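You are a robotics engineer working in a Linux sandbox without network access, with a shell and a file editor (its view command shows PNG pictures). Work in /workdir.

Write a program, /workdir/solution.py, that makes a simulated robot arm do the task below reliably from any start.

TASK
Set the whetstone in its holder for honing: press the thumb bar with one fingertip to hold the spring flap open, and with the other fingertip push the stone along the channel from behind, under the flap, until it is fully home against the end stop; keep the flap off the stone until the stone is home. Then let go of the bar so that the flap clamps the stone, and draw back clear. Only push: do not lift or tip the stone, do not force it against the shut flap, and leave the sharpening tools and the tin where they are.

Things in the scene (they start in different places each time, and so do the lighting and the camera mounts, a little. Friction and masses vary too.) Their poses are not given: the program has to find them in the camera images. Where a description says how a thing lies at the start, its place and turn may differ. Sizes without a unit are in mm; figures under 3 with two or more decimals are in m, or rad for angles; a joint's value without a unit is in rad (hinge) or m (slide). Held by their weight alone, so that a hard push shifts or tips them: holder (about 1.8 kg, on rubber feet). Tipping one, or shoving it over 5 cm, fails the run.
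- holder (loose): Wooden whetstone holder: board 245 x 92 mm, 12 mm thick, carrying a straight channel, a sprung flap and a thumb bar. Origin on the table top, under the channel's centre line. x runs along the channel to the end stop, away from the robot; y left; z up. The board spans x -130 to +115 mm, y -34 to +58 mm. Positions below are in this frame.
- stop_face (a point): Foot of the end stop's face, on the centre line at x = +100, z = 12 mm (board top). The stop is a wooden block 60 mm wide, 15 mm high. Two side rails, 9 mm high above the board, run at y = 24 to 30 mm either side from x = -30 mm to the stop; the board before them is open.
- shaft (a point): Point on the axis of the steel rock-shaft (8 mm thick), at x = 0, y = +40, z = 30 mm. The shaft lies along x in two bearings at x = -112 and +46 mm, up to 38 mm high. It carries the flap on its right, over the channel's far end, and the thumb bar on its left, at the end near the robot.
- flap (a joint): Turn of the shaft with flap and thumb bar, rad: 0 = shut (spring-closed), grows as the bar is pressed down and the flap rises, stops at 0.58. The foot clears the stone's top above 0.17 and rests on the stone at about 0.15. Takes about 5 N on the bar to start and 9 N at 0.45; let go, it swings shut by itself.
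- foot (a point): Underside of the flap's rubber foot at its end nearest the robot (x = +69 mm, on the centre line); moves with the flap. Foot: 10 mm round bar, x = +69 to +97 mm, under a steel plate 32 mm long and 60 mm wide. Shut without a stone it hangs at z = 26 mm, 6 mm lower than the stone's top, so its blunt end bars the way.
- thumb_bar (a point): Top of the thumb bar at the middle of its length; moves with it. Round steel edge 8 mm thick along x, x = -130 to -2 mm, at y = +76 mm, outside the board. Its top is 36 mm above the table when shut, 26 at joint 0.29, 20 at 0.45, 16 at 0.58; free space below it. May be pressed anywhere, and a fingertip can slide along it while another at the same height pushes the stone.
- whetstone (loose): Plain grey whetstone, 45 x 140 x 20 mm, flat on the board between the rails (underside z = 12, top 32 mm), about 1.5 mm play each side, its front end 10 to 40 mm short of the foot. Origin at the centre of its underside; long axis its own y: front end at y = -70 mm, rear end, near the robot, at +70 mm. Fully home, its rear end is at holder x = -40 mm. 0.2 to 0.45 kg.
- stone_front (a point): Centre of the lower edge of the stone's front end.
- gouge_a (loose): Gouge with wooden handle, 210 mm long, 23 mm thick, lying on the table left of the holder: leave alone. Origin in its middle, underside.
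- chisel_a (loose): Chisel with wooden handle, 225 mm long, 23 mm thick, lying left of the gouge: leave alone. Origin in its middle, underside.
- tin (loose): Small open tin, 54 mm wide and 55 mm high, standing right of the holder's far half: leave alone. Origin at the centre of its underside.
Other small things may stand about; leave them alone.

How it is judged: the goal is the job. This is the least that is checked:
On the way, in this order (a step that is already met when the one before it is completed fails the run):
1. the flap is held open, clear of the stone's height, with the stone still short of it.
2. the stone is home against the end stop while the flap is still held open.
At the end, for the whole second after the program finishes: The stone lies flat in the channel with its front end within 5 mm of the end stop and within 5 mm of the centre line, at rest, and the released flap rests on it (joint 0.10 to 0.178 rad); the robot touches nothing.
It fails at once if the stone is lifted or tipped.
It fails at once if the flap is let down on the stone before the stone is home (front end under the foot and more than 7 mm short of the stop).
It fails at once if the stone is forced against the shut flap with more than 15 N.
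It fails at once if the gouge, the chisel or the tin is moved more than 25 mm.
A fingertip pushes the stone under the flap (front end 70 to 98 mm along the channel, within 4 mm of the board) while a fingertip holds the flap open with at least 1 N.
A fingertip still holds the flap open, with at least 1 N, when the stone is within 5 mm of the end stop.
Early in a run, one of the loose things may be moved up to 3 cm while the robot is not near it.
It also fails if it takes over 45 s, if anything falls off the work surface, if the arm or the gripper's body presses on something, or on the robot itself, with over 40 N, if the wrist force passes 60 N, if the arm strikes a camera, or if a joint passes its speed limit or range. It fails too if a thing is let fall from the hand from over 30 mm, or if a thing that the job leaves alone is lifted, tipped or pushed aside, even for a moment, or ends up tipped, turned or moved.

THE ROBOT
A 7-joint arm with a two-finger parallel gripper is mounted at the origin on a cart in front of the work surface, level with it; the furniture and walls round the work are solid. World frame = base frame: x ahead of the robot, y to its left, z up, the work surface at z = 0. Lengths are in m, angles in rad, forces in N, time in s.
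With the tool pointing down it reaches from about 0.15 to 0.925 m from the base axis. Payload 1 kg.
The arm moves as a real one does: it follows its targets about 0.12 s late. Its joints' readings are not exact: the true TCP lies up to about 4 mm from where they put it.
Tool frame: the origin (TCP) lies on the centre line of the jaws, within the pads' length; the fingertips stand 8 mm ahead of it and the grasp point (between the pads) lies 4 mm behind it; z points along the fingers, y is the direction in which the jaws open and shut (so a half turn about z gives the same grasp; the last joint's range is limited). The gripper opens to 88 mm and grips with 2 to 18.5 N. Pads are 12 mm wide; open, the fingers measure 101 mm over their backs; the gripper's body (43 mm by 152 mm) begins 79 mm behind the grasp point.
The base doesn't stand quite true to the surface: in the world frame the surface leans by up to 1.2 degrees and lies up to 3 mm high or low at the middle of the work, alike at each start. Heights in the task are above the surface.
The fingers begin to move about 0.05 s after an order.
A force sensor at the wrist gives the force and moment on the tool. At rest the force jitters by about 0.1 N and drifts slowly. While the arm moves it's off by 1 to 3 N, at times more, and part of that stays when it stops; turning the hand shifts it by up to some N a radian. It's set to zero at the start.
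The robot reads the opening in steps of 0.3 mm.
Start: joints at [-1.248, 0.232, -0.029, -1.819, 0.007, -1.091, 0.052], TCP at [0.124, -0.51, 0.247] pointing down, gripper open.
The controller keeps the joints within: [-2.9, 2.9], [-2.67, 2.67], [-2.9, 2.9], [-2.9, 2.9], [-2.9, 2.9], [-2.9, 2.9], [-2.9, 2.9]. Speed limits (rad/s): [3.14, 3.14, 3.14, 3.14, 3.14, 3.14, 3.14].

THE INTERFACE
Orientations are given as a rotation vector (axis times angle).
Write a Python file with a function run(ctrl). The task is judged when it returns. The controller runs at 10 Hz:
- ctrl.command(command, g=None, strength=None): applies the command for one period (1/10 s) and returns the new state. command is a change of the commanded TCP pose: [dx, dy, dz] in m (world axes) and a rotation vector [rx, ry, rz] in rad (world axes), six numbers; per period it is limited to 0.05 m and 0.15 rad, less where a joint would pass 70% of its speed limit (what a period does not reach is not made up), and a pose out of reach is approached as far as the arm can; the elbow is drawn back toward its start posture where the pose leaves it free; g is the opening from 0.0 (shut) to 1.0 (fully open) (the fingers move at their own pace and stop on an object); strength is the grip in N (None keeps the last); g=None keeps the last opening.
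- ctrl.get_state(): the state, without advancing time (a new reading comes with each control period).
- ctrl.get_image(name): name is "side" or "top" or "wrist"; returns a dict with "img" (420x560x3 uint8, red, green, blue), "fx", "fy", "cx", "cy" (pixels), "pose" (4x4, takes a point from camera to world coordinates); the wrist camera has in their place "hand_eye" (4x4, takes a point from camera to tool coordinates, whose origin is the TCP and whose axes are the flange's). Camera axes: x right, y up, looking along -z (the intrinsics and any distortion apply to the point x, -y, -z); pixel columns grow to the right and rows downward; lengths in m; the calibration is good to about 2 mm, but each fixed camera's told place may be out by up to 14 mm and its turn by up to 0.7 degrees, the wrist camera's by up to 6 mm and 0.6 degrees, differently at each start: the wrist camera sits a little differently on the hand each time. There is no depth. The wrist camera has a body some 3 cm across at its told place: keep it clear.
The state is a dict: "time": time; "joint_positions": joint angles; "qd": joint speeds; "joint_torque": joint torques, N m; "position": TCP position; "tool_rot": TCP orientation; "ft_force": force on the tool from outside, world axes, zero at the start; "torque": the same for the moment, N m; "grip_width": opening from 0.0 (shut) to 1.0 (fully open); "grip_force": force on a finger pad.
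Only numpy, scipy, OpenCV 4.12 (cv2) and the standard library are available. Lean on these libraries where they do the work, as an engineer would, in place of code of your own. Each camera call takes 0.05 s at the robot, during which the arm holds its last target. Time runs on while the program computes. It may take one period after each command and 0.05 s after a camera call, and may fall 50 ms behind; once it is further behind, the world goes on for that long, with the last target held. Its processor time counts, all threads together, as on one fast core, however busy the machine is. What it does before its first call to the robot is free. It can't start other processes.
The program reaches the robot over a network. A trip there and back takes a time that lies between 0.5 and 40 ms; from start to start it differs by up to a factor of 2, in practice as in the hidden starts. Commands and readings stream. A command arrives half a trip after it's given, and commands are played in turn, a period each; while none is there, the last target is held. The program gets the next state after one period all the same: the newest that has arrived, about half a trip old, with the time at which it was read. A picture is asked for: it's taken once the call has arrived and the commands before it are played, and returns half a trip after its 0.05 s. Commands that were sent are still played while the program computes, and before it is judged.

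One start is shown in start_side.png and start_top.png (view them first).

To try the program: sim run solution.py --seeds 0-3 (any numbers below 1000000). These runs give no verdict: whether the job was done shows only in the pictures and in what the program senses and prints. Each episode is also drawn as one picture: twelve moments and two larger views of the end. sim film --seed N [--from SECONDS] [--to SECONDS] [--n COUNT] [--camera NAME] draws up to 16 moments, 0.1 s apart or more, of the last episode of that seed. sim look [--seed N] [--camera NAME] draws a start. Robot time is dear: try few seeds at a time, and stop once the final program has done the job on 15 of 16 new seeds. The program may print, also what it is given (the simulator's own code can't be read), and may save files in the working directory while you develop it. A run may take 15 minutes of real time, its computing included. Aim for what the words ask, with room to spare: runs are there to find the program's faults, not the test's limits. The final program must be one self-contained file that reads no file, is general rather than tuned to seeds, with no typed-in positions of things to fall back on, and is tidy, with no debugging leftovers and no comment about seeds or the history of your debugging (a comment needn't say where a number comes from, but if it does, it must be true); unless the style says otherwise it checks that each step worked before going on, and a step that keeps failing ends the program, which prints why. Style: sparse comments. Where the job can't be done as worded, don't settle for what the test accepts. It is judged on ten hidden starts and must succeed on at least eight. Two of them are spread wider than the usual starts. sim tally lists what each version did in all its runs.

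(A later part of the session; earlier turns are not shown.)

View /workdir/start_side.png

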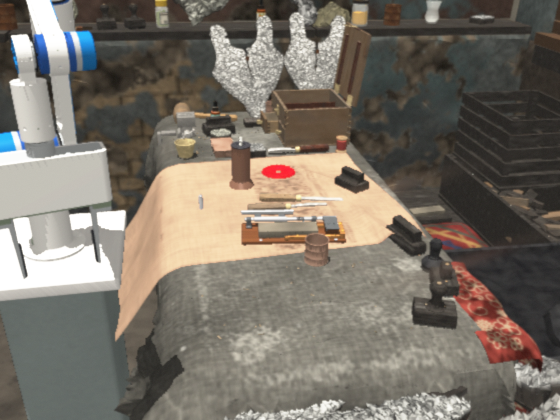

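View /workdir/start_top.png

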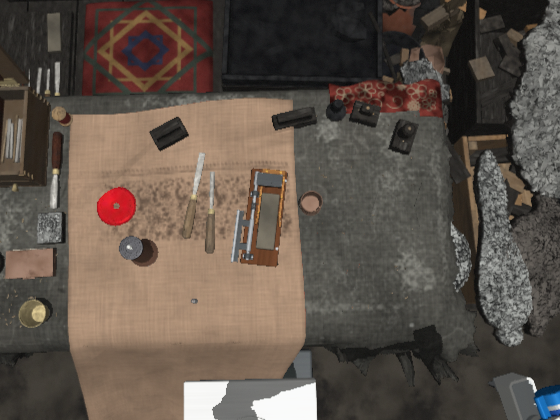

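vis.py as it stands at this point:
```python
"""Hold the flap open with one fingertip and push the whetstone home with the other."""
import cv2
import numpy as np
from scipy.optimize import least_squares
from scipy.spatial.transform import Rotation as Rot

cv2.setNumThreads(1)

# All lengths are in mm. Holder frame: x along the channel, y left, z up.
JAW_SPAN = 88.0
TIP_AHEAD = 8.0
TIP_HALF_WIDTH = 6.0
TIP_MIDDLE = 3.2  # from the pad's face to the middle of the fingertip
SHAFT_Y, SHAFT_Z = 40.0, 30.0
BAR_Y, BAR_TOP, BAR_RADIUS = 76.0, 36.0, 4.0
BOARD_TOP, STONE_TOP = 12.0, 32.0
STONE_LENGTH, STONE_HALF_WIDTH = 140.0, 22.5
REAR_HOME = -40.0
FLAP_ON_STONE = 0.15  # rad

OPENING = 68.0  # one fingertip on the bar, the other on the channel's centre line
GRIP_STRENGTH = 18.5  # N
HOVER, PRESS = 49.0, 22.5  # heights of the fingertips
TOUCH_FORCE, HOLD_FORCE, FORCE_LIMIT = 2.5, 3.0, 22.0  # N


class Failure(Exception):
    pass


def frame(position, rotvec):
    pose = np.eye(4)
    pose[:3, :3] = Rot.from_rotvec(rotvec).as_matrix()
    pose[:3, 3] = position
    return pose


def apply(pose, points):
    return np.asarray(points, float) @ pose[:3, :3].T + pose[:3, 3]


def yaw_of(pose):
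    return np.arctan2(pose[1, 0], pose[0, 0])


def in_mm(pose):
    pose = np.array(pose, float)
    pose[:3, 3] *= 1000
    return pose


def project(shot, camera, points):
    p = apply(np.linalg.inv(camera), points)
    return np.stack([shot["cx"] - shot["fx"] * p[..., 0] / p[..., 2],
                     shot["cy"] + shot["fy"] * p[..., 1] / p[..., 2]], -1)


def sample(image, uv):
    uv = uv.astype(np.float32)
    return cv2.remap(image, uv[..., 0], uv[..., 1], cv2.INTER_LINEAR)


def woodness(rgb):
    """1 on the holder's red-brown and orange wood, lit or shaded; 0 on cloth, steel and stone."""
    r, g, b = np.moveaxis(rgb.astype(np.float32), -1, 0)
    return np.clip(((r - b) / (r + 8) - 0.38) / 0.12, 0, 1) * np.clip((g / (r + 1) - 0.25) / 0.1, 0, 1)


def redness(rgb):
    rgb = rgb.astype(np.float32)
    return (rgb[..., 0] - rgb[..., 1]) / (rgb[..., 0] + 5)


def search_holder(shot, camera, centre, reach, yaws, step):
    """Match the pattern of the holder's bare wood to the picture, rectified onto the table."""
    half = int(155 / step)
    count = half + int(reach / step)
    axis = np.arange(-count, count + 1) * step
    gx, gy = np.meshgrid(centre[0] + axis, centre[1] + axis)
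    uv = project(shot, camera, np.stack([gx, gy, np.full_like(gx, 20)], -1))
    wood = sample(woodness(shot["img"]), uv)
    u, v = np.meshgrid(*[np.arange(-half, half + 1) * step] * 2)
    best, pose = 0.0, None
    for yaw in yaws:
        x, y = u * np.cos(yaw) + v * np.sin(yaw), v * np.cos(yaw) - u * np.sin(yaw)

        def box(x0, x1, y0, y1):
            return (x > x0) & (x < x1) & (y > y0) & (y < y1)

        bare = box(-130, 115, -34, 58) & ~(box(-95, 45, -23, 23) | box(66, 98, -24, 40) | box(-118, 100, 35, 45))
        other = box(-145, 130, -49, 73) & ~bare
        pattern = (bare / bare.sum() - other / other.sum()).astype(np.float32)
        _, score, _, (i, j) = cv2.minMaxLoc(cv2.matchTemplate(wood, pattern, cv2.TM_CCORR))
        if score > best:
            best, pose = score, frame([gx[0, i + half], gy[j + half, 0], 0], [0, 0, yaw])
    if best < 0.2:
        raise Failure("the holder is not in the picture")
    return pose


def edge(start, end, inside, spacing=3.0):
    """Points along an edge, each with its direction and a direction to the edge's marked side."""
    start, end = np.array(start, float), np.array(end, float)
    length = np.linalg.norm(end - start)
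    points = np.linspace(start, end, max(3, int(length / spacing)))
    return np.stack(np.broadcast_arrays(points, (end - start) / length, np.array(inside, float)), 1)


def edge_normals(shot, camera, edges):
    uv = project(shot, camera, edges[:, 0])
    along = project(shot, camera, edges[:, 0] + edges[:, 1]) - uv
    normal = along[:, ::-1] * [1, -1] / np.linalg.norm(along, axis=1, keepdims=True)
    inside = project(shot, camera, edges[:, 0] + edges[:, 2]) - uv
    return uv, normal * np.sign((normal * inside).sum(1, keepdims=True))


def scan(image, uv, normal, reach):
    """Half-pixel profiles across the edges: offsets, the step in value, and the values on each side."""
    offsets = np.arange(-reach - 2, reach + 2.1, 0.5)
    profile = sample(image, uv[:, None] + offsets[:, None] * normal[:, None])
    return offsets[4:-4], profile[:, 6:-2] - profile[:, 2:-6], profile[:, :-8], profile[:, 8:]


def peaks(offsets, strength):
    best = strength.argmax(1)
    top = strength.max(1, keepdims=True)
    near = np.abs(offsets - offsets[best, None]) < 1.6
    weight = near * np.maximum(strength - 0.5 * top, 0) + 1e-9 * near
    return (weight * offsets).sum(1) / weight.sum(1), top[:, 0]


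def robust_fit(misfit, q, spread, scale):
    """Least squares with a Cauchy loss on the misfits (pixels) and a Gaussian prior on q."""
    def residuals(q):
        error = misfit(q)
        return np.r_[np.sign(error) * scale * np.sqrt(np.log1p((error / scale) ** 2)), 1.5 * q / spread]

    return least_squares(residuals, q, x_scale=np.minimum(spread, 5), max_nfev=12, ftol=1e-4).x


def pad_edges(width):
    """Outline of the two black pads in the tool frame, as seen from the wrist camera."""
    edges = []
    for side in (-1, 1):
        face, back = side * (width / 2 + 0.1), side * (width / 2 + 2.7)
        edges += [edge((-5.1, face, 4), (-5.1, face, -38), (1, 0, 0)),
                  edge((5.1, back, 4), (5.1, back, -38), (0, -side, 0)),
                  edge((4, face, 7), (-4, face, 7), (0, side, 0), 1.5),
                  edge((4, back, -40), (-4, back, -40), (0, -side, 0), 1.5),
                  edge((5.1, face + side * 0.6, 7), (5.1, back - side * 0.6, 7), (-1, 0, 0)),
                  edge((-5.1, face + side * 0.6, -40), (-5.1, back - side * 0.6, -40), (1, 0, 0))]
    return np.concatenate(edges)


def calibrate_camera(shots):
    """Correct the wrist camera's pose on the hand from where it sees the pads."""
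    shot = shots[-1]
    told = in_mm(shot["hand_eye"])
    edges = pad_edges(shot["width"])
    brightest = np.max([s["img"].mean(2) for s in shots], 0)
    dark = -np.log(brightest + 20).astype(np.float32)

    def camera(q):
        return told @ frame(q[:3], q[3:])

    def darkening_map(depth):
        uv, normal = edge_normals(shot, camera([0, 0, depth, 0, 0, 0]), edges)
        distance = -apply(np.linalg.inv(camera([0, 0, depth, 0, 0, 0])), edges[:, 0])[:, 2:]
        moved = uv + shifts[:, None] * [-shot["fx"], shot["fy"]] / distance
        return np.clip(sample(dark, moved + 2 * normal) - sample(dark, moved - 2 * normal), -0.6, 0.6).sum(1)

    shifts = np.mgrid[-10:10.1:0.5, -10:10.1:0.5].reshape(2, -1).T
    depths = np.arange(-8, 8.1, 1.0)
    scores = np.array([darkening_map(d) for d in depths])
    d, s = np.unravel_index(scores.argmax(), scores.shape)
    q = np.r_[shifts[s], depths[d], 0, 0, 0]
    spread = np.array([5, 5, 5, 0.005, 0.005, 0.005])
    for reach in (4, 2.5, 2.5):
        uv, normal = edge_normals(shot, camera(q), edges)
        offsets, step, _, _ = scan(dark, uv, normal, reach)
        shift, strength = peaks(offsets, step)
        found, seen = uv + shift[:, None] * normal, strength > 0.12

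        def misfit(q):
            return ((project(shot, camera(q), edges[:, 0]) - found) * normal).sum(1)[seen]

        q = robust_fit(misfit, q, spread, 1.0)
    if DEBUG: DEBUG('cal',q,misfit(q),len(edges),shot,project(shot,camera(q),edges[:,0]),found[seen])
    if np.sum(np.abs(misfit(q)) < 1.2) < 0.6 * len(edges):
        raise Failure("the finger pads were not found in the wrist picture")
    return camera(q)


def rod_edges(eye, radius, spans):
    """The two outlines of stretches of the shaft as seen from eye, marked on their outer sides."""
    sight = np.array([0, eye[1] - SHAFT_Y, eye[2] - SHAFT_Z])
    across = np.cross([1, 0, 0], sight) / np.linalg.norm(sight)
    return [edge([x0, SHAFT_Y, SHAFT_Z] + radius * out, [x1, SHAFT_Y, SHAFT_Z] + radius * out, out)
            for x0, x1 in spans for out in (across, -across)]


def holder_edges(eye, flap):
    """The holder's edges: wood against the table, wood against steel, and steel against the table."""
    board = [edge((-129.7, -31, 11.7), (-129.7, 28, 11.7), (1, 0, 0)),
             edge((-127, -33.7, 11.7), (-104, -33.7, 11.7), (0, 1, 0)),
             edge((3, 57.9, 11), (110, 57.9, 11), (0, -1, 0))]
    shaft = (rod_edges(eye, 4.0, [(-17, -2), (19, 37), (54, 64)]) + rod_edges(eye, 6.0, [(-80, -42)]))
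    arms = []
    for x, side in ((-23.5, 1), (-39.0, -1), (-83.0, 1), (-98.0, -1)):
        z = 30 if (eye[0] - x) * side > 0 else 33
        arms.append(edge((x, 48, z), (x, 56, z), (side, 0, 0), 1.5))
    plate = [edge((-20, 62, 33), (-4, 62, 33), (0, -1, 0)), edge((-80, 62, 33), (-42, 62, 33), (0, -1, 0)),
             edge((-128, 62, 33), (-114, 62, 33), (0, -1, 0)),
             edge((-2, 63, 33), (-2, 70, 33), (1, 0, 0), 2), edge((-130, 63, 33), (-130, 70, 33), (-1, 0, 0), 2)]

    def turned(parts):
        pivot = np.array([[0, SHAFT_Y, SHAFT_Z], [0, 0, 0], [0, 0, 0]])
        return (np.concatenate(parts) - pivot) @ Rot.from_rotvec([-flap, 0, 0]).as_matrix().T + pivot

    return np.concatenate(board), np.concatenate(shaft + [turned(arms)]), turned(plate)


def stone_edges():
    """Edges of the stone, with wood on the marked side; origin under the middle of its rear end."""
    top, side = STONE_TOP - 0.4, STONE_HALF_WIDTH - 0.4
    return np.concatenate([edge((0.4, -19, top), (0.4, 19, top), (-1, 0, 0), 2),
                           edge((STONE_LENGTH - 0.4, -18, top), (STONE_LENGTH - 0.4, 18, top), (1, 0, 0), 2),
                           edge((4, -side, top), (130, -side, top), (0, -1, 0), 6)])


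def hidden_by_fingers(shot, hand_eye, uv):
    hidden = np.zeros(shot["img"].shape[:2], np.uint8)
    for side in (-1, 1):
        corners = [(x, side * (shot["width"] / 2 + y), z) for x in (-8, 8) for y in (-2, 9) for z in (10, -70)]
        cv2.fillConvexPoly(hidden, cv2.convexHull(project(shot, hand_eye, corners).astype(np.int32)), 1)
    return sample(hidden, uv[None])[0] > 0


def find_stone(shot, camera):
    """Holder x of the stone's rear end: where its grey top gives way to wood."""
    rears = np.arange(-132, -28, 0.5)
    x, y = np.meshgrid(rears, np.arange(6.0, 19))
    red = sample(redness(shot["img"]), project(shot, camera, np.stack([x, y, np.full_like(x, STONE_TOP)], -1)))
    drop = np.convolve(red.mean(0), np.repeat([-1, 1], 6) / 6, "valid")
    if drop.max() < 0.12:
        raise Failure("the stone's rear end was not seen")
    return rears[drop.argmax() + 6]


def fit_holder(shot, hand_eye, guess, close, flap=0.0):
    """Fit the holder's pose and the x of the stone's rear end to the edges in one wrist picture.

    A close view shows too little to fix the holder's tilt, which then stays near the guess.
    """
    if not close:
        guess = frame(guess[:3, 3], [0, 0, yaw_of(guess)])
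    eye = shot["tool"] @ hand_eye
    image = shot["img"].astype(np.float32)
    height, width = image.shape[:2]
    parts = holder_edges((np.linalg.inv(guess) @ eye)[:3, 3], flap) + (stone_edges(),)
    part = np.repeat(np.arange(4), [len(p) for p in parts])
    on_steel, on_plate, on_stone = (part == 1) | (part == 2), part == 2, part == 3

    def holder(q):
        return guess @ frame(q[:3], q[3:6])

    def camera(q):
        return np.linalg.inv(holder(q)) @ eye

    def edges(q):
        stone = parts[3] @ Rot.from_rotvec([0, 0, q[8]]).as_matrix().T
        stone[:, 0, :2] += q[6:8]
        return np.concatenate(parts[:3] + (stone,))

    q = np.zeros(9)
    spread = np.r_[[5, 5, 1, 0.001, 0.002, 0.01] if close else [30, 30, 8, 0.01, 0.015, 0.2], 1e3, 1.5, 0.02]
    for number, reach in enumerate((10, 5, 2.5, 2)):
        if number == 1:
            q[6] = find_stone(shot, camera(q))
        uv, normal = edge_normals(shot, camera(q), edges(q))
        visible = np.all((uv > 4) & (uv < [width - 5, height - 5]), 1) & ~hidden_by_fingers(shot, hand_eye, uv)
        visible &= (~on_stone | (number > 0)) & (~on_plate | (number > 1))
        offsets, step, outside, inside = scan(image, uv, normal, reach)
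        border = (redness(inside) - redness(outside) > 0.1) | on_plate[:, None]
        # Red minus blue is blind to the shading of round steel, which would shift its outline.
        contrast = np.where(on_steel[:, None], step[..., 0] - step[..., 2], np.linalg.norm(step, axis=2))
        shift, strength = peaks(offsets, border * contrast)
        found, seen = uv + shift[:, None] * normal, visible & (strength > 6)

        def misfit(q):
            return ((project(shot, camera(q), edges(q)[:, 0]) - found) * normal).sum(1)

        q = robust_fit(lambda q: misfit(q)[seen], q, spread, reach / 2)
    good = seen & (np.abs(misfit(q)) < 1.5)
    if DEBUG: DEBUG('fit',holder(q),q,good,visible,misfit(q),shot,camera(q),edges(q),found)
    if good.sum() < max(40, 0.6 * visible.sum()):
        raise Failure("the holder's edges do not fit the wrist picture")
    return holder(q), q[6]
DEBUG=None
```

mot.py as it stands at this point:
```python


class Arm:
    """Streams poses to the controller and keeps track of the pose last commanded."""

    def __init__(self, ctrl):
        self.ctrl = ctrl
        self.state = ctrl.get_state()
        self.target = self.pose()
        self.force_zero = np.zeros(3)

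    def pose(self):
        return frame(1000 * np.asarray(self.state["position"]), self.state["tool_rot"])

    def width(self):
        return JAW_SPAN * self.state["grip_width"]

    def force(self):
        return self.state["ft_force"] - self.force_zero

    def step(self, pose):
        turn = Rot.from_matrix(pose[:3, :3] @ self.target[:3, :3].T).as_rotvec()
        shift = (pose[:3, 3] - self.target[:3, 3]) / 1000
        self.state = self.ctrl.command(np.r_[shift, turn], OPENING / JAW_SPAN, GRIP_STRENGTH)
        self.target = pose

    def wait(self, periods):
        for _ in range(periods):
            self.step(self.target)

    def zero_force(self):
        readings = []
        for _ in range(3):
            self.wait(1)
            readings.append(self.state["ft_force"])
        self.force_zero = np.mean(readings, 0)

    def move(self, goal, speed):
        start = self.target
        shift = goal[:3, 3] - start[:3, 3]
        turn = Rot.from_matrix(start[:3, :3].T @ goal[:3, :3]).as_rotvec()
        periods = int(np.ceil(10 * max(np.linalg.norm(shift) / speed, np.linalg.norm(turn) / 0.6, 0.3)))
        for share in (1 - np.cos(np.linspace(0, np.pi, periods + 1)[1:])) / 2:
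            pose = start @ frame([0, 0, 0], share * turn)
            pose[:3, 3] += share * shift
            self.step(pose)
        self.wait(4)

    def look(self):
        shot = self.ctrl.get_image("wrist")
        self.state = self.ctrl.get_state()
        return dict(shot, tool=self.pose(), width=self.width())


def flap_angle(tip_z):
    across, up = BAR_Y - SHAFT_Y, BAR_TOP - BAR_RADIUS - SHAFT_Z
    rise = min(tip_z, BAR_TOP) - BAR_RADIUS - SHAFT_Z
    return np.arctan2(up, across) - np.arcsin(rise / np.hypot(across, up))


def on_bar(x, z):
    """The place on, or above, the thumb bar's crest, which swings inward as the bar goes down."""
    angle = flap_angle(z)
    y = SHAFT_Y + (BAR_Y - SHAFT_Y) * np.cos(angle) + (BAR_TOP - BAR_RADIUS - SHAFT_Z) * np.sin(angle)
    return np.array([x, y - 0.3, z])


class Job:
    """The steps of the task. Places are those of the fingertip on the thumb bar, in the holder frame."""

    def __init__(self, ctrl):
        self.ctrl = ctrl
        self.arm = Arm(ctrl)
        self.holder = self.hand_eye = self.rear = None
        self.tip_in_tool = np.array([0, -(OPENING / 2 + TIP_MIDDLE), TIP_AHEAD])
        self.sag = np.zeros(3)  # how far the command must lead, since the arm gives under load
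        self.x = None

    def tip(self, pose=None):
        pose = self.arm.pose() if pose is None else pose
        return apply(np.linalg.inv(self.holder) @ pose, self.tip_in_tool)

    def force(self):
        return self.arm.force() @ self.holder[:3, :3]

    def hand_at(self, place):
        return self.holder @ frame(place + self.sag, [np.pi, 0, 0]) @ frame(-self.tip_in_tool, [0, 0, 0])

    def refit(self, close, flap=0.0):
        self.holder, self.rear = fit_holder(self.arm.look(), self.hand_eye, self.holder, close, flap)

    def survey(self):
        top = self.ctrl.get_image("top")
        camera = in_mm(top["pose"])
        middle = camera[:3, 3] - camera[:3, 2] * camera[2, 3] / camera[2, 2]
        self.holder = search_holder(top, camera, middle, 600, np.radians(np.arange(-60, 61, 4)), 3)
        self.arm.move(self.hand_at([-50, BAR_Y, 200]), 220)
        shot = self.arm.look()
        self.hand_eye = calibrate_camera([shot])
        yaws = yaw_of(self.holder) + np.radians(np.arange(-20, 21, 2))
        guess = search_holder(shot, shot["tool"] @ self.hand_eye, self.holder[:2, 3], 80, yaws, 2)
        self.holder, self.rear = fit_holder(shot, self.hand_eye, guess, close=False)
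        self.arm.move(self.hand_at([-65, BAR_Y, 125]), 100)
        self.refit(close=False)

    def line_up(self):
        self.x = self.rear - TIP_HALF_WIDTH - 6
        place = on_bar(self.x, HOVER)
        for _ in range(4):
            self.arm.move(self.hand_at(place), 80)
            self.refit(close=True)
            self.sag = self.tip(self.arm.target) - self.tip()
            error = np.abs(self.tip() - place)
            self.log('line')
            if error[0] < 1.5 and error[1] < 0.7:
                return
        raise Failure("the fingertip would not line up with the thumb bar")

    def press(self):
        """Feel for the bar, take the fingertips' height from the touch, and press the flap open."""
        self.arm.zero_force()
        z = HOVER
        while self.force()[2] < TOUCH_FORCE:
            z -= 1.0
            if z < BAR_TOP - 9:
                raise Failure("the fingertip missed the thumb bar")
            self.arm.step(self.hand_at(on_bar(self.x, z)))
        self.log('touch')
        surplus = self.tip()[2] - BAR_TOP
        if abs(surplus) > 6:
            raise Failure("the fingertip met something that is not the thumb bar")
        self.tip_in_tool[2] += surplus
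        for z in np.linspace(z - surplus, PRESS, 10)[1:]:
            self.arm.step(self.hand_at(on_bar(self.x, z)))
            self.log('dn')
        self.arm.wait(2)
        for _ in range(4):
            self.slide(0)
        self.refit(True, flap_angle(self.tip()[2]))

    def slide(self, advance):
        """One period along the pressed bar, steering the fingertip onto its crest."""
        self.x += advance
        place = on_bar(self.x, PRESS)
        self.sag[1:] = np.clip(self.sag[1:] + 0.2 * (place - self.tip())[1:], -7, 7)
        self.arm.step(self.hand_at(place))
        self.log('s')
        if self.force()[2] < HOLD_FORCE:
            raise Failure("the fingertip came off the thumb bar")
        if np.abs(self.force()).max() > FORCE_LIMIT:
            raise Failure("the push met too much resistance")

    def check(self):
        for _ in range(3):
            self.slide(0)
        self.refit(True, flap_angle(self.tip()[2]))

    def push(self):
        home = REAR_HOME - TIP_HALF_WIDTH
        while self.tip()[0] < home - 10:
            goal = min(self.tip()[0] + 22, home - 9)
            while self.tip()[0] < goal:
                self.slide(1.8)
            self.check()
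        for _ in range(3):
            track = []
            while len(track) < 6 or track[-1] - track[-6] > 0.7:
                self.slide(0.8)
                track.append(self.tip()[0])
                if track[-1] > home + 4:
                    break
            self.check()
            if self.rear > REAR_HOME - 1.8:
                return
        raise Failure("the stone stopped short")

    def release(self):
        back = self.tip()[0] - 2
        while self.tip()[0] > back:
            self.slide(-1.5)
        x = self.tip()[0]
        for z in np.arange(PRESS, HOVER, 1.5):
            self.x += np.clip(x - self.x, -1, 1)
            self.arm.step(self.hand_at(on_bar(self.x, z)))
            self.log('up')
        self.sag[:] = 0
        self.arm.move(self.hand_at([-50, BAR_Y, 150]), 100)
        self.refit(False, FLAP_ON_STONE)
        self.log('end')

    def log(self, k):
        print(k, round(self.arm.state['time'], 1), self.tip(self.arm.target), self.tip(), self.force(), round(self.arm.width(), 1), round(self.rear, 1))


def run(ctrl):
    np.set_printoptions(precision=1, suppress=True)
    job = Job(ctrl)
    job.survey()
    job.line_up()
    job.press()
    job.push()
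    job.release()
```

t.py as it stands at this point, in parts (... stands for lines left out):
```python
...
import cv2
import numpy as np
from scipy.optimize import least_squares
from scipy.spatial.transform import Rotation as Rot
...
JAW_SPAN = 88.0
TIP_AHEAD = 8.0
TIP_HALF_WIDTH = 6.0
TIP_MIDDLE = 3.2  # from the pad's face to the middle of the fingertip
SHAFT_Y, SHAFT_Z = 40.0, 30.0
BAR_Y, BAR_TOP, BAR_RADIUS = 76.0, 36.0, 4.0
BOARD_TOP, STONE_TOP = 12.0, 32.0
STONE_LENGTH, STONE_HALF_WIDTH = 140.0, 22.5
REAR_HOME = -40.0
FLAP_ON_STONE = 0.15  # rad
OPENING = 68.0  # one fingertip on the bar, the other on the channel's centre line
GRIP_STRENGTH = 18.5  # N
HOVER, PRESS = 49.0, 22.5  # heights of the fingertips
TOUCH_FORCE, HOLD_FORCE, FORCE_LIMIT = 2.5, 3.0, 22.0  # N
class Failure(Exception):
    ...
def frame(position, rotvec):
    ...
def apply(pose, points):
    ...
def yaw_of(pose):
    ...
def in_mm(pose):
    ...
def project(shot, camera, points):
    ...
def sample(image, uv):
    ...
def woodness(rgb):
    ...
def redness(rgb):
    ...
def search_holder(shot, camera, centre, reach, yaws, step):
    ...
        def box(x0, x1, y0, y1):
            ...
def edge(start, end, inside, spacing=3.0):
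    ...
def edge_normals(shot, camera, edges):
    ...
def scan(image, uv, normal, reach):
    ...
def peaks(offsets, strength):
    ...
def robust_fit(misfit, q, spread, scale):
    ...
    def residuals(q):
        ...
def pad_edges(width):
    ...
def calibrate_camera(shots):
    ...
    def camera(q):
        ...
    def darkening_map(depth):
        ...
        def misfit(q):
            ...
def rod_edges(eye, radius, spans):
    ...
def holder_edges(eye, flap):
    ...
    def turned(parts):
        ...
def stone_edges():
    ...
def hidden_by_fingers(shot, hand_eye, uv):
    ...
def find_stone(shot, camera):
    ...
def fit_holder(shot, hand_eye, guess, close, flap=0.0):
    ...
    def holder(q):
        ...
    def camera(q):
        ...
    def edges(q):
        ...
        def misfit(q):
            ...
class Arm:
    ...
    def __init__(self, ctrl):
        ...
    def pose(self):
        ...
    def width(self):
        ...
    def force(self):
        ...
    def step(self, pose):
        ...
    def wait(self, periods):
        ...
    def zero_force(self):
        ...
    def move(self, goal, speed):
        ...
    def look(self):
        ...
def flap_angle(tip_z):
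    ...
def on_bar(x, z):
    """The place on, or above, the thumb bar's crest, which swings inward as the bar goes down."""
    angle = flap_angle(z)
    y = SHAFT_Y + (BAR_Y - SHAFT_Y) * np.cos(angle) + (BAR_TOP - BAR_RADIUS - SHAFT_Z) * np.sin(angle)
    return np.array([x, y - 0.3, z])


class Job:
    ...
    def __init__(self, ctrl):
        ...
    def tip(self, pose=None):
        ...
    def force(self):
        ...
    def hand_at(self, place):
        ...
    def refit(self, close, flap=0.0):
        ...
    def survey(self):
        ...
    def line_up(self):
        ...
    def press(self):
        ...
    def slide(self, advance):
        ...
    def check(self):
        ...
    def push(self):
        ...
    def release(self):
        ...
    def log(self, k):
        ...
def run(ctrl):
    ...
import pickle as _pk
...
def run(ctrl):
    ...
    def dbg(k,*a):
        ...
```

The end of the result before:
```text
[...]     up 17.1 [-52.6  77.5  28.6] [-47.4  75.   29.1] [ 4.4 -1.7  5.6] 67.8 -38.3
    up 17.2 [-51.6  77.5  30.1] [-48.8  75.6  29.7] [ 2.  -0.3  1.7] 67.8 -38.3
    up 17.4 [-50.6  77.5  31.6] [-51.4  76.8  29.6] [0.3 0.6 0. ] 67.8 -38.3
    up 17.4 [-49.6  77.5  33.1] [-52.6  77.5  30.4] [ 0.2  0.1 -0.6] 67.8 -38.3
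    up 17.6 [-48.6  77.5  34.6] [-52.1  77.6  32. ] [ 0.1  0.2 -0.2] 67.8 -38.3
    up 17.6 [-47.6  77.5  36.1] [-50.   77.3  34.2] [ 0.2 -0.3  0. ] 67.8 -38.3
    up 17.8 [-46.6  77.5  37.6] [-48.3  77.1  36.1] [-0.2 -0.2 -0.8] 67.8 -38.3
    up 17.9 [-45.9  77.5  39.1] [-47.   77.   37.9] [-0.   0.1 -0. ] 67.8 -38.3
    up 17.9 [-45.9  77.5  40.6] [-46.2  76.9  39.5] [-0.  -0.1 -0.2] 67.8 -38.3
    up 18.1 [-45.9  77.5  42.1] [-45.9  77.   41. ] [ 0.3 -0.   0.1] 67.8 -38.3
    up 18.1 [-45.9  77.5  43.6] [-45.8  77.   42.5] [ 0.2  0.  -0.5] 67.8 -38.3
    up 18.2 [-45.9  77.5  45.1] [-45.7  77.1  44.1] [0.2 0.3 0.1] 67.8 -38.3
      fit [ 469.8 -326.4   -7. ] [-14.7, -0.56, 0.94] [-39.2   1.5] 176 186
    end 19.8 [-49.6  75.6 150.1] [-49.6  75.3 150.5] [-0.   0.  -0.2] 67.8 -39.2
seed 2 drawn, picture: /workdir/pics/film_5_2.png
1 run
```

```bash
cd /workdir; python3 - <<'E'
v=open('vis.py').read()
v=v.replace('DEBUG=None\n','')
v=''.join(l for l in v.splitlines(True) if 'if DEBUG' not in l)
v=v.replace('BOARD_TOP, STONE_TOP = 12.0, 32.0','BAR_REAR = -130.0\nSTONE_TOP = 32.0')
v=v.replace('REAR_HOME = -40.0\n','REAR_HOME = -40.0  # x of the stone\'s rear end when it is home\nFOOT_X = 69.0\n')
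v=v.replace('2.5, 3.0, 22.0  # N\n','2.5, 3.0, 28.0  # N\nDIP = 0.22  # the hand sinks by this share of what it gives way along the channel\nLAST_START = 24.0  # s, the latest that another attempt may begin\n')
a=v.index('def find_stone'); b=v.index('def fit_holder')
v=v[:a]+'''def find_stone(shot, camera):
    """Holder x of the stone's rear end, from where its grey top gives way to wood at either end."""
    xs = np.arange(-132, FOOT_X - 4, 0.5)
    x, y = np.meshgrid(xs, np.arange(6.0, 19))
    uv = project(shot, camera, np.stack([x, y, np.full_like(x, STONE_TOP)], -1))
    drop = np.convolve(sample(redness(shot["img"]), uv).mean(0), np.repeat([-1, 1], 6) / 6, "same")
    drop[(uv[0, :, 1] < 12) | (xs < xs[6]) | (xs > xs[-6])] = 0
    score = (drop - np.interp(xs + STONE_LENGTH - 1, xs, drop))[xs < REAR_HOME + 10]
    if score.max() < 0.12:
        raise Failure("the stone's ends were not seen")
    return xs[score.argmax()]


'''+v[b:]
v=v.replace('close, flap=0.0):\n    """Fit','close, flap=0.0, rear=None):\n    """Fit')
v=v.replace('stone[:, 0, :2] += q[6:8]','stone[:, 0, :2] += q[6:8] + [rear or 0, 0]')
v=v.replace('''        if number == 1:
            q[6] = find_stone(shot, camera(q))''','''        if number == 1 and rear is None:
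            rear = find_stone(shot, camera(q))''')
v=v.replace('1e3, 1.5, 0.02]','5, 1.5, 0.02]').replace('return holder(q), q[6]','return holder(q), rear + q[6]')
v=v.replace('''def calibrate_camera(shots):''','def calibrate_camera(shot):').replace('    shot = shots[-1]\n','').replace('''    brightest = np.max([s["img"].mean(2) for s in shots], 0)
    dark = -np.log(brightest + 20)''','''    dark = -np.log(shot["img"].mean(2) + 20)''')
v=v.replace('rod_edges','shaft_edges').replace('shaft = (shaft_edges(eye, 4.0, [(-17, -2), (19, 37), (54, 64)]) + shaft_edges(eye, 6.0, [(-80, -42)]))','shaft = shaft_edges(eye, 4.0, [(-17, -2), (19, 37), (54, 64)]) + shaft_edges(eye, 6.0, [(-80, -42)])')
m=open('mot.py').read()
m=m[:m.index('class Job')].replace('''    def width(self):
        return JAW_SPAN * self.state["grip_width"]

''','').replace('width=self.width()','width=JAW_SPAN * self.state["grip_width"]')
m+='''class Job:
    """The steps of the task. Places are those of the fingertip on the thumb bar, in the holder frame."""

    def __init__(self, ctrl, arm):
        self.ctrl, self.arm = ctrl, arm
        self.holder = self.hand_eye = self.rear = self.x = None
        self.tip_in_tool = np.array([0, -(OPENING / 2 + TIP_MIDDLE), TIP_AHEAD])
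        self.lead = np.zeros(3)  # of the command over the fingertip, as the arm gives under load
        self.pushing = False

    def tip(self, pose=None):
        pose = self.arm.pose() if pose is None else pose
        return apply(np.linalg.inv(self.holder) @ pose, self.tip_in_tool)

    def force(self):
        return self.arm.force() @ self.holder[:3, :3]

    def hand_at(self, place):
        return self.holder @ frame(place + self.lead, [np.pi, 0, 0]) @ frame(-self.tip_in_tool, [0, 0, 0])

    def survey(self):
        top = self.ctrl.get_image("top")
        camera = in_mm(top["pose"])
        middle = camera[:3, 3] - camera[:3, 2] * camera[2, 3] / camera[2, 2]
        self.holder = search_holder(top, camera, middle, 650, np.radians(np.arange(-60, 61, 4)), 3)
        self.survey_from([-50, BAR_Y, 200], 220)
        self.survey_from([-65, BAR_Y, 130], 100)

    def survey_from(self, place, speed):
        self.arm.move(self.hand_at(place), speed)
        shot = self.arm.look()
        self.hand_eye = calibrate_camera(shot)
        yaws = yaw_of(self.holder) + np.radians(np.arange(-20, 21, 2))
        self.holder = search_holder(shot, shot["tool"] @ self.hand_eye, self.holder[:2, 3], 80, yaws, 2)
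        self.holder, self.rear = fit_holder(shot, self.hand_eye, self.holder, close=False)

    def line_up(self):
        """Hover with one fingertip over the bar and the other just behind the stone."""
        behind = self.rear - TIP_HALF_WIDTH
        self.x = np.clip(BAR_REAR + 4, behind - 6.5, behind - 4)
        if self.x < BAR_REAR - 3:
            raise Failure("the stone lies too far back to reach it and the thumb bar at once")
        place = on_bar(self.x, HOVER)
        for _ in range(4):
            self.arm.move(self.hand_at(place), 80)
            self.holder, self.rear = fit_holder(self.arm.look(), self.hand_eye, self.holder, True, rear=self.rear)
            self.lead = self.tip(self.arm.target) - self.tip()
            error = np.abs(self.tip() - place)
            if error[0] < 1.5 and error[1] < 1.0:
                return
        raise Failure("the fingertip would not line up with the thumb bar")

    def press(self):
        """Feel for the bar, take the fingertips' height from the touch, and press the flap open."""
        self.arm.zero_force()
        z = HOVER
        while self.force()[2] < TOUCH_FORCE:
            z -= 1.0
            if z < BAR_TOP - 8:
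                raise Failure("the fingertip missed the thumb bar")
            self.arm.step(self.hand_at(on_bar(self.x, z)))
        surplus = self.tip()[2] - BAR_TOP
        if abs(surplus) > 7:
            raise Failure("the fingertip met something that is not the thumb bar")
        self.tip_in_tool[2] += surplus
        for z in np.linspace(z - surplus, PRESS, 11)[1:]:
            self.arm.step(self.hand_at(on_bar(self.x, z)))
            self.check_hold()
        self.arm.wait(2)
        self.track()
        if abs(self.tip()[2] - PRESS) > 3:
            raise Failure("the thumb bar did not go down")

    def check_hold(self):
        if self.force()[2] < HOLD_FORCE:
            raise Failure("the fingertip came off the thumb bar")
        if np.abs(self.force()).max() > FORCE_LIMIT:
            raise Failure("the fingertips met too much resistance")

    def slide(self, advance, height=PRESS):
        """One period along the pressed bar, steering the fingertip onto its crest."""
        self.x += advance
        place, tip = on_bar(self.x, height), self.tip()
        self.lead[1:] = np.clip(self.lead[1:] + 0.2 * (place - tip)[1:], -7, 7)
        self.arm.step(self.hand_at(place + [0, 0, DIP * (self.x - tip[0])]))
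        self.check_hold()

    def track(self):
        """Pause on the bar and update the places of the holder and the stone from a picture."""
        for _ in range(3):
            self.slide(0)
        try:
            self.holder, self.rear = fit_holder(self.arm.look(), self.hand_eye, self.holder, True,
                                                flap_angle(self.tip()[2]))
        except Failure as why:
            print(f"going on by touch: {why}")
            self.rear = max(self.rear, self.tip()[0] + TIP_HALF_WIDTH)

    def push(self):
        """Push in stages, then creep on until the stone stalls and is seen to be home."""
        self.pushing = True
        home = REAR_HOME - TIP_HALF_WIDTH
        while self.tip()[0] < home - 10:
            goal = min(self.tip()[0] + 16, home - 8)
            while self.tip()[0] < goal:
                self.slide(1.6)
            self.track()
        for _ in range(3):
            trail = []
            while len(trail) < 6 or trail[-1] - trail[-6] > 0.7:
                self.slide(0.8)
                trail.append(self.tip()[0])
                if trail[-1] > home + 6:
                    break
            self.track()
            if self.rear > REAR_HOME - 1.5:
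                return
        raise Failure(f"the stone stopped {REAR_HOME - self.rear:.0f} mm short of the end stop")

    def release(self):
        """Slide back off the stone, so that the rising fingertip cannot lift it, then let the bar up."""
        back = self.tip()[0] - 2
        while self.tip()[0] > back:
            self.slide(-1.6, PRESS - 0.5)
        while self.x < self.tip()[0] - 3:
            self.slide(2)
        for z in np.arange(PRESS, HOVER - 6, 1.5):
            self.arm.step(self.hand_at(on_bar(self.x, z)))

    def draw_back(self):
        self.lead[:] = 0
        x, y, _ = self.tip()
        if self.pushing:
            x -= 4
            self.arm.move(self.hand_at([x, y, self.tip()[2]]), 30)
        self.arm.move(self.hand_at([x, y, max(150, self.tip()[2])]), 100)

    def verify(self):
        _, rear = fit_holder(self.arm.look(), self.hand_eye, self.holder, False, FLAP_ON_STONE)
        if abs(rear - REAR_HOME) > 3:
            raise Failure(f"the stone's rear end is at {rear:.1f} mm, not at {REAR_HOME:.0f} mm")
        print(f"done: the stone is home, its rear end seen at {rear:.1f} mm")

    def stone_under_flap(self):
        return self.pushing and max(self.rear, self.tip()[0] + TIP_HALF_WIDTH) + STONE_LENGTH > FOOT_X


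def run(ctrl):
    arm = Arm(ctrl)
    for attempt in range(1, 4):
        job = Job(ctrl, arm)
        try:
            job.survey()
            job.line_up()
            job.press()
            job.push()
            job.release()
            job.draw_back()
            job.verify()
            return
        except Failure as why:
            print(f"attempt {attempt} failed: {why}")
        past_retry = job.stone_under_flap()
        if job.holder is not None:
            job.draw_back()
        if past_retry or arm.state["time"] > LAST_START:
            break
    print("stopping without having confirmed the job")
'''
open('solution.py','w').write(v.rstrip('\n')+'\n'+m)
E
cat > mk.py <<'E'
s=open('solution.py').read()
s=s.replace('''    if np.sum(np.abs(misfit(q)) < 1.2)''','''    print('  cal',np.round(q[:3],1),np.sum(np.abs(misfit(q))<1.2))
    if np.sum(np.abs(misfit(q)) < 1.2)''')
s=s.replace('''    if good.sum() <''','''    _L.append((holder(q),q,good,visible,misfit(q),shot,camera(q),edges(q),found)); print('  fit',np.round(holder(q)[:3,3],1),np.round(np.degrees(Rot.from_matrix(holder(q)[:3,:3]).as_euler('ZYX')),2),round(rear+q[6],1),good.sum(),visible.sum())
    if good.sum() <''')
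s=s.replace("    if best < 0.2:","    print('  search',round(best,2),pose[:2,3].round(),np.degrees(yaw_of(pose)).round())\n    if best < 0.2:")
s=s.replace("        self.tip_in_tool[2] += surplus","        print('  touch',round(surplus,1))\n        self.tip_in_tool[2] += surplus")
s=s.replace("        if self.force()[2] < HOLD_FORCE:","        _T.append(np.r_[self.arm.state['time'],self.x,self.tip(),self.force(),self.tip()[1]-on_bar(0,self.tip()[2])[1]])\n        if self.force()[2] < HOLD_FORCE:")
s+='''
_L=[];_T=[];_run=run
def run(ctrl):
    import pickle,time
    np.set_printoptions(suppress=True)
    try: _run(ctrl)
    finally:
        k=time.time()*1000
        pickle.dump(_L,open('/workdir/d/r_%d.pk'%k,'wb')); T=np.array(_T); np.save('/workdir/d/t_%d.npy'%k,T)
        U=T[15:]; print('  z',U[:,4].min().round(1),U[:,4].max().round(1),'yerr',U[:,8].min().round(1),U[:,8].max().round(1),'Fx',U[:,5].min().round(1),'Fz',T[:,7].min().round(1),U[:,7].max().round(1),'xmax',U[:,2].max().round(1))
'''
open('t.py','w').write(s)
E
cat > plot.py <<'E'
import sys,glob,cv2,numpy as np
n=int(sys.argv[1]);rows=[]
for f in sorted(glob.glob('d/t_*'))[-n:]:
    T=np.load(f);row=[]
    for cols,lo,hi,st,name in (((1,2),-130,-20,10,'x cmd,tip'),((4,),18,28,1,'z'),((8,),-4,4,1,'yerr'),((5,6,7),-20,20,5,'F')):
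        im=np.full((200,450,3),255,np.uint8);Y=lambda v:(199-(v-lo)/(hi-lo)*199)
        for g in np.arange(lo,hi,st): cv2.line(im,(0,int(Y(g))),(450,int(Y(g))),(220,)*3);cv2.putText(im,str(g),(0,int(Y(g))),0,.3,(0,0,0))
        for c,k in zip(cols,((0,0,255),(0,160,0),(255,0,0))): cv2.polylines(im,[np.c_[25+(T[:,0]-T[0,0])*28,Y(T[:,c])].astype(np.int32)],False,k)
        cv2.putText(im,name,(200,12),0,.4,(0,0,0));row.append(im)
    rows.append(np.hstack(row))
cv2.imwrite('p.png',np.vstack(rows))
E
python3 mk.py; sim run t.py --seeds 0,1,3,4 || sim run t.py --seeds 3-6; python3 plot.py 4
```

View /workdir/p.png

```text
seed 0: ran (22.12 s, 0.36 s of it while the program computed)
  peaks (forces smoothed over 0.04 s; joint_speed as a share of its limit): {'wrist_N': 17.0, 'joint_speed': 0.16}
  printed:
      search 0.64 [ 561. -119.] -16.0
      cal [-3.   4.2 -2. ] 87
      search 0.54 [ 559. -117.] -18.0
      fit [ 552.  -114.1   -4.6] [-17.1   -0.27   0.72] -85.9 203 213
      cal [-3.   4.2 -2. ] 86
      search 0.41 [ 558. -116.] -17.0
      fit [ 553.1 -115.1   -1.7] [-17.23  -0.77   1.05] -85.8 168 176
      fit [ 552.6 -116.3   -2.3] [-17.24  -0.78   1.06] -85.9 118 132
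      touch 1.6
      fit [ 552.6 -116.5   -2.7] [-17.17  -0.76   1.06] -85.7 103 120
      fit [ 552.7 -116.1   -2.4] [-17.09  -0.73   1.07] -71.7 112 130
      fit [ 552.8 -115.6   -2.1] [-17.02  -0.74   1.07] -49.4 101 120
      fit [ 552.7 -115.5   -2.4] [-16.99  -0.74   1.08] -38.6 112 121
      fit [ 553.1 -114.7   -1.8] [-17.13  -0.68   0.95] -39.4 179 182
    done: the stone is home, its rear end seen at -39.4 mm
      z 21.5 23.4 yerr -1.8 2.0 Fx -9.5 Fz 5.3 15.8 xmax -44.8
seed 1: ran (24.67 s, 0.35 s of it while the program computed)
  peaks (forces smoothed over 0.04 s; joint_speed as a share of its limit): {'wrist_N': 18.75, 'joint_speed': 0.18}
  printed:
      search 0.68 [559.   4.] 16.0
      cal [ 3.4  3.2 -1.6] 88
      search 0.42 [569. -10.] 14.0
      fit [569.8 -10.4  -3.3] [14.96 -0.44  0.94] -97.9 200 207
      cal [ 3.4  3.2 -1.6] 88
      search 0.36 [566. -12.] 15.0
      fit [570.6 -11.1  -2.7] [14.76 -0.6   0.89] -98.0 182 193
      fit [571.  -12.4  -2.8] [14.59 -0.61  0.9 ] -97.9 117 121
      touch 3.7
      fit [571.3 -12.5  -3.1] [14.66 -0.62  0.91] -97.8 101 114
      fit [571.1 -11.9  -2.4] [14.81 -0.64  0.92] -85.2 107 124
      fit [570.7 -11.6  -2.5] [14.95 -0.68  0.93] -65.7 117 134
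      fit [570.4 -11.4  -2.1] [14.88 -0.67  0.94] -46.4 114 127
      fit [575.1 -10.2  -1.8] [14.48 -0.66  0.95] -38.4 116 125
      fit [578.2  -8.9  -2.2] [14.26 -0.69  0.85] -39.2 173 179
    done: the stone is home, its rear end seen at -39.2 mm
      z 21.0 23.1 yerr -1.5 2.0 Fx -14.1 Fz 5.1 14.1 xmax -38.4
seed 3: stopped at 14.00 s: the program stopped with an error, or used up its computing time (14.0 s, 0.88 s of it while the program computed)
  peaks (forces smoothed over 0.04 s; joint_speed as a share of its limit): {'wrist_N': 0.69, 'joint_speed': 0.15}
  printed:
    Traceback (most recent call last):
      File "/workdir/t.py", line 547, in run
        U=T[15:]; print('  z',U[:,4].min().round(1),U[:,4].max().round(1),'yerr',U[:,8].min().round(1),U[:,8].max().round(1),'Fx',U[:,5].min().round(1),'Fz',T[:,7].min().round(1),U[:,7].max().round(1),'xmax',U[:,2].max().round(1))
                              ~^^^^^
    IndexError: too many indices for array: array is 1-dimensional, but 2 were indexed
      search 0.62 [ 505. -299.] 4.0
      cal [-1.   1.1 -3.6] 88
      search 0.49 [ 509. -285.] 2.0
      fit [ 507.4 -285.5   -7.9] [ 2.26 -0.49  0.67] -103.4 195 202
      cal [-1.1  1.1 -3.7] 88
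      search 0.39 [ 497. -287.] 2.0
      fit [ 495.7 -286.5   -4.6] [ 2.5  -0.46  0.54] -92.2 97 198
    attempt 1 failed: the holder's edges do not fit the wrist picture
      search 0.4 [ 505. -299.] 4.0
      cal [-1.   1.1 -3.6] 88
      search 0.49 [ 509. -285.] 2.0
      fit [ 507.6 -285.6   -7.6] [ 2.25 -0.56  0.6 ] -103.3 195 203
      cal [-1.1  1.1 -3.7] 88
      search 0.4 [ 498. -286.] 2.0
      fit [ 494.  -286.6   -8.1] [ 2.61 -0.52  0.58] -90.1 118 202
    attempt 2 failed: the holder's edges do not fit the wrist picture
      search 0.4 [ 505. -299.] 4.0
      cal [-1.   1.1 -3.6] 88
      search 0.49 [ 509. -285.] 2.0
      fit [ 507.7 -285.6   -7.7] [ 2.25 -0.54  0.64] -103.4 197 204
      cal [-1.1  1.1 -3.7] 88
      search 0.4 [ 500. -286.] 2.0
      fit [ 494.1 -286.6   -8. ] [ 2.62 -0.48  0.62] -90.2 123 203
      fit [ 490.4 -288.8   -8.1] [ 2.33 -0.49  0.62] -90.1 42 131
    attempt 3 failed: the holder's edges do not fit the wrist picture
    stopping without having confirmed the job
seed 4: ran (22.64 s, 0.31 s of it while the program computed)
  peaks (forces smoothed over 0.04 s; joint_speed as a share of its limit): {'wrist_N': 25.72, 'joint_speed': 0.15}
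  printed:
      search 0.67 [ 579. -195.] -16.0
      cal [-0.6 -1.7  2.7] 88
      search 0.55 [ 595. -197.] -16.0
      fit [ 591.9 -195.6   -7.5] [-14.79   0.13   0.68] -91.0 201 206
      cal [-0.5 -1.7  2.8] 88
      search 0.42 [ 596. -198.] -15.0
      fit [ 593.3 -196.1   -3.5] [-14.88  -0.76   0.86] -90.5 168 175
      fit [ 592.6 -197.2   -4.7] [-14.95  -0.77   0.87] -90.4 115 124
      touch 2.8
      fit [ 592.6 -197.5   -5.3] [-14.97  -0.74   0.87] -90.4 100 118
      fit [ 592.9 -197.    -4.5] [-14.82  -0.71   0.87] -75.0 113 129
      fit [ 592.9 -196.6   -4.5] [-14.73  -0.7    0.87] -56.9 127 142
      fit [ 592.8 -196.5   -4.6] [-14.75  -0.71   0.89] -46.4 105 130
      fit [ 592.8 -196.3   -4. ] [-14.75  -0.71   0.9 ] -38.2 107 131
      fit [ 592.9 -195.8   -5. ] [-14.8   -0.39   0.9 ] -39.1 179 183
    done: the stone is home, its rear end seen at -39.1 mm
      z 21.6 23.5 yerr -1.7 1.2 Fx -17.6 Fz 5.2 18.9 xmax -43.9
seed 0 drawn, picture: /workdir/pics/film_9_0.png
seed 1 drawn, picture: /workdir/pics/film_9_1.png
seed 3 drawn, picture: /workdir/pics/film_9_3.png
seed 4 drawn, picture: /workdir/pics/film_9_4.png
4 run
Traceback (most recent call last):
  File "/workdir/plot.py", line 8, in <module>
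    for c,k in zip(cols,((0,0,255),(0,160,0),(255,0,0))): cv2.polylines(im,[np.c_[25+(T[:,0]-T[0,0])*28,Y(T[:,c])].astype(np.int32)],False,k)
                                                                                      ~^^^^^
IndexError: too many indices for array: array is 1-dimensional, but 2 were indexed
```

```text
The path /workdir/p.png does not exist. Please provide a valid path.
```

```bash
cd /workdir; sed -i 's/    T=np.load(f);row=\[\]/    T=np.load(f);row=[]\n    if T.ndim<2: continue/' plot.py; python3 plot.py 4
```

View /workdir/p.png

View /workdir/pics/film_9_1.png

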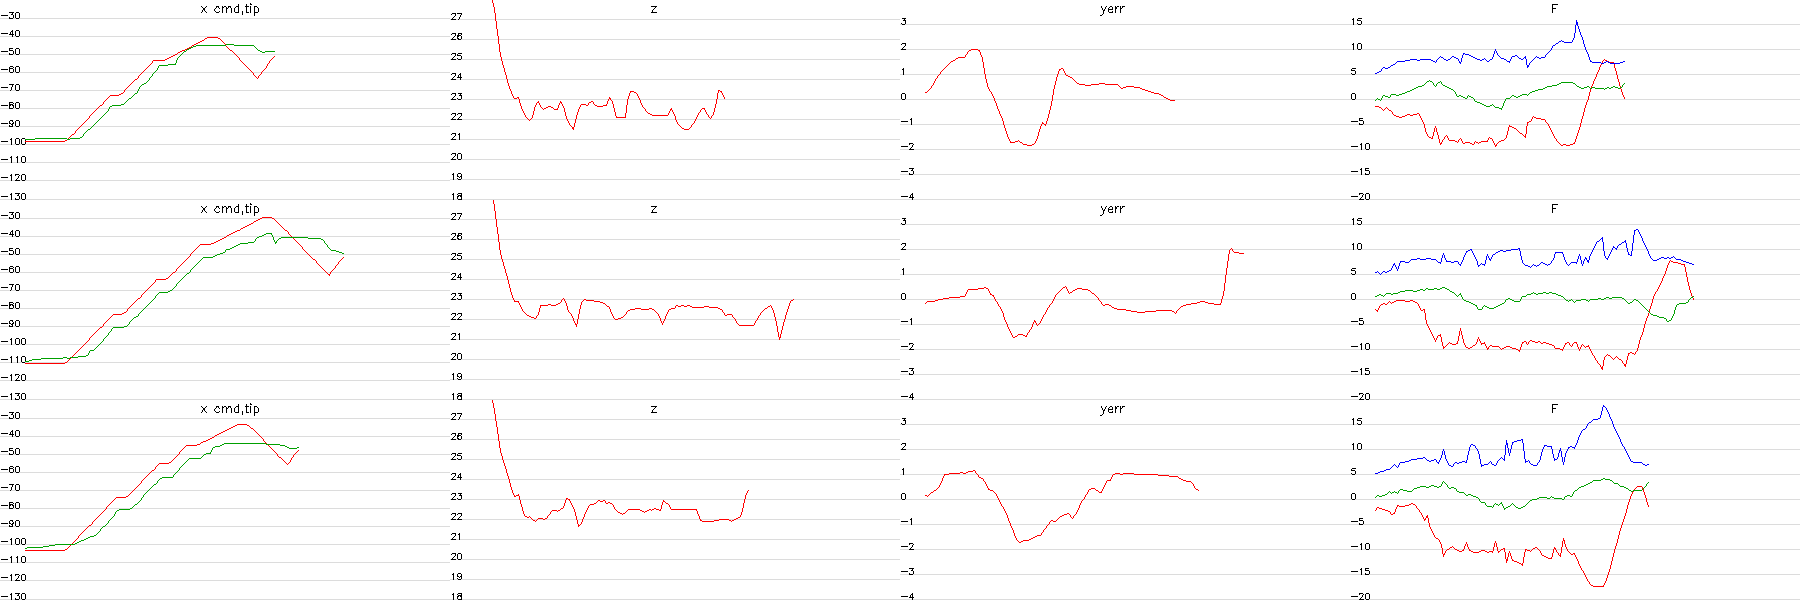

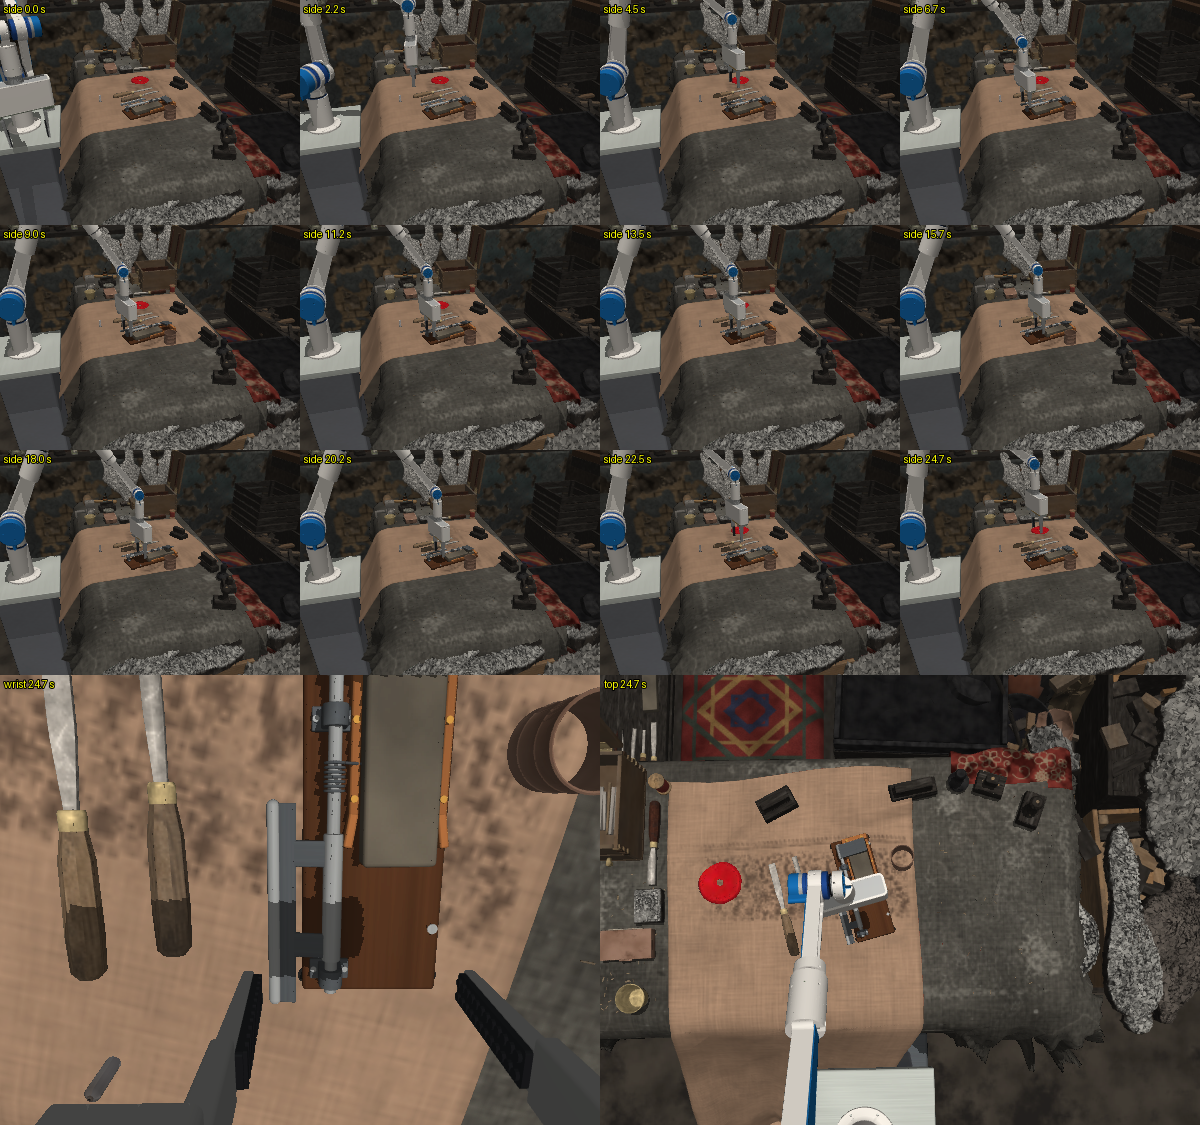

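```bash
cd /workdir; python3 - <<'E'
s=open('t.py').read()
s=s.replace("y - 0.3, z]","y - 0.3 + OFF, z]").replace("_L=[];","OFF=0\n_L=[];")
s=s.replace("            job.release()\n","            experiment(job)\n            job.release()\n")
s+='''
def experiment(job):
    global OFF
    d=-1
    for off in (-1.5,-3,-1,0,1,1.5,2,2.5,3,3.5):
        OFF=off; rec=[]
        while (job.tip()[0]>-88 if d<0 else job.tip()[0]<-60):
            job.slide(3*d); t=job.tip(); rec.append(np.r_[t,job.force(),t[1]-on_bar(0,t[2])[1]+OFF])
        a=job.tip(); 
        for _ in range(3): job.slide(0)
        a=job.tip(); job.track(); dy=job.tip()[1]-a[1]
        r=np.array(rec)[-7:]
        print('off',off,'dir',d,'yerr',(r[:,6]+dy).round(1),'mu',(r[:,3]/r[:,5]).round(2),'F',r[:,3:6].mean(0).round(1),'z',r[:,2].mean().round(1))
        d=-d
'''
open('e.py','w').write(s)
E
sim run e.py --seeds 4 | grep -v '  fit'
```

```text
seed 4: ran (32.2 s, 0.31 s of it while the program computed)
  peaks (forces smoothed over 0.04 s; joint_speed as a share of its limit): {'wrist_N': 24.97, 'joint_speed': 0.15}
  printed:
      search 0.67 [ 579. -195.] -16.0
      cal [-0.6 -1.7  2.7] 88
      search 0.55 [ 595. -197.] -16.0
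      cal [-0.5 -1.7  2.8] 88
      search 0.42 [ 596. -198.] -15.0
      touch 2.8
    off -1.5 dir -1 yerr [-3.1 -2.9 -2.7 -2.6 -2.4 -2.2 -2. ] mu [1.25 1.28 1.32 1.33 1.28 1.35 1.12] F [10.8 -1.   8.4] z 22.4
    off -3 dir 1 yerr [-3.7 -3.7 -3.6 -3.6 -3.5 -3.5 -3.5] mu [-1.19 -1.16 -1.19 -1.16 -1.26 -1.24 -1.15] F [-10.6   0.8   8.9] z 22.7
    off -1 dir -1 yerr [2.2 2.9 3.4 3.7 3.7 3.7 3.7] mu [1.02 1.15 1.29 1.35 1.29 1.38 1.4 ] F [9.3 1.9 7.4] z 21.7
    off 0 dir 1 yerr [-2.5 -2.5 -2.6 -2.7 -2.7 -2.6 -2.4] mu [-1.21 -1.13 -1.12 -1.16 -1.18 -1.3  -1.2 ] F [-10.4   0.4   8.8] z 22.7
    attempt 1 failed: the fingertip came off the thumb bar
    stopping without having confirmed the job
      z 18.8 24.0 yerr -4.4 8.7 Fx -17.7 Fz 0.9 17.1 xmax -43.9
seed 4 drawn, picture: /workdir/pics/film_10_4.png
1 run
```

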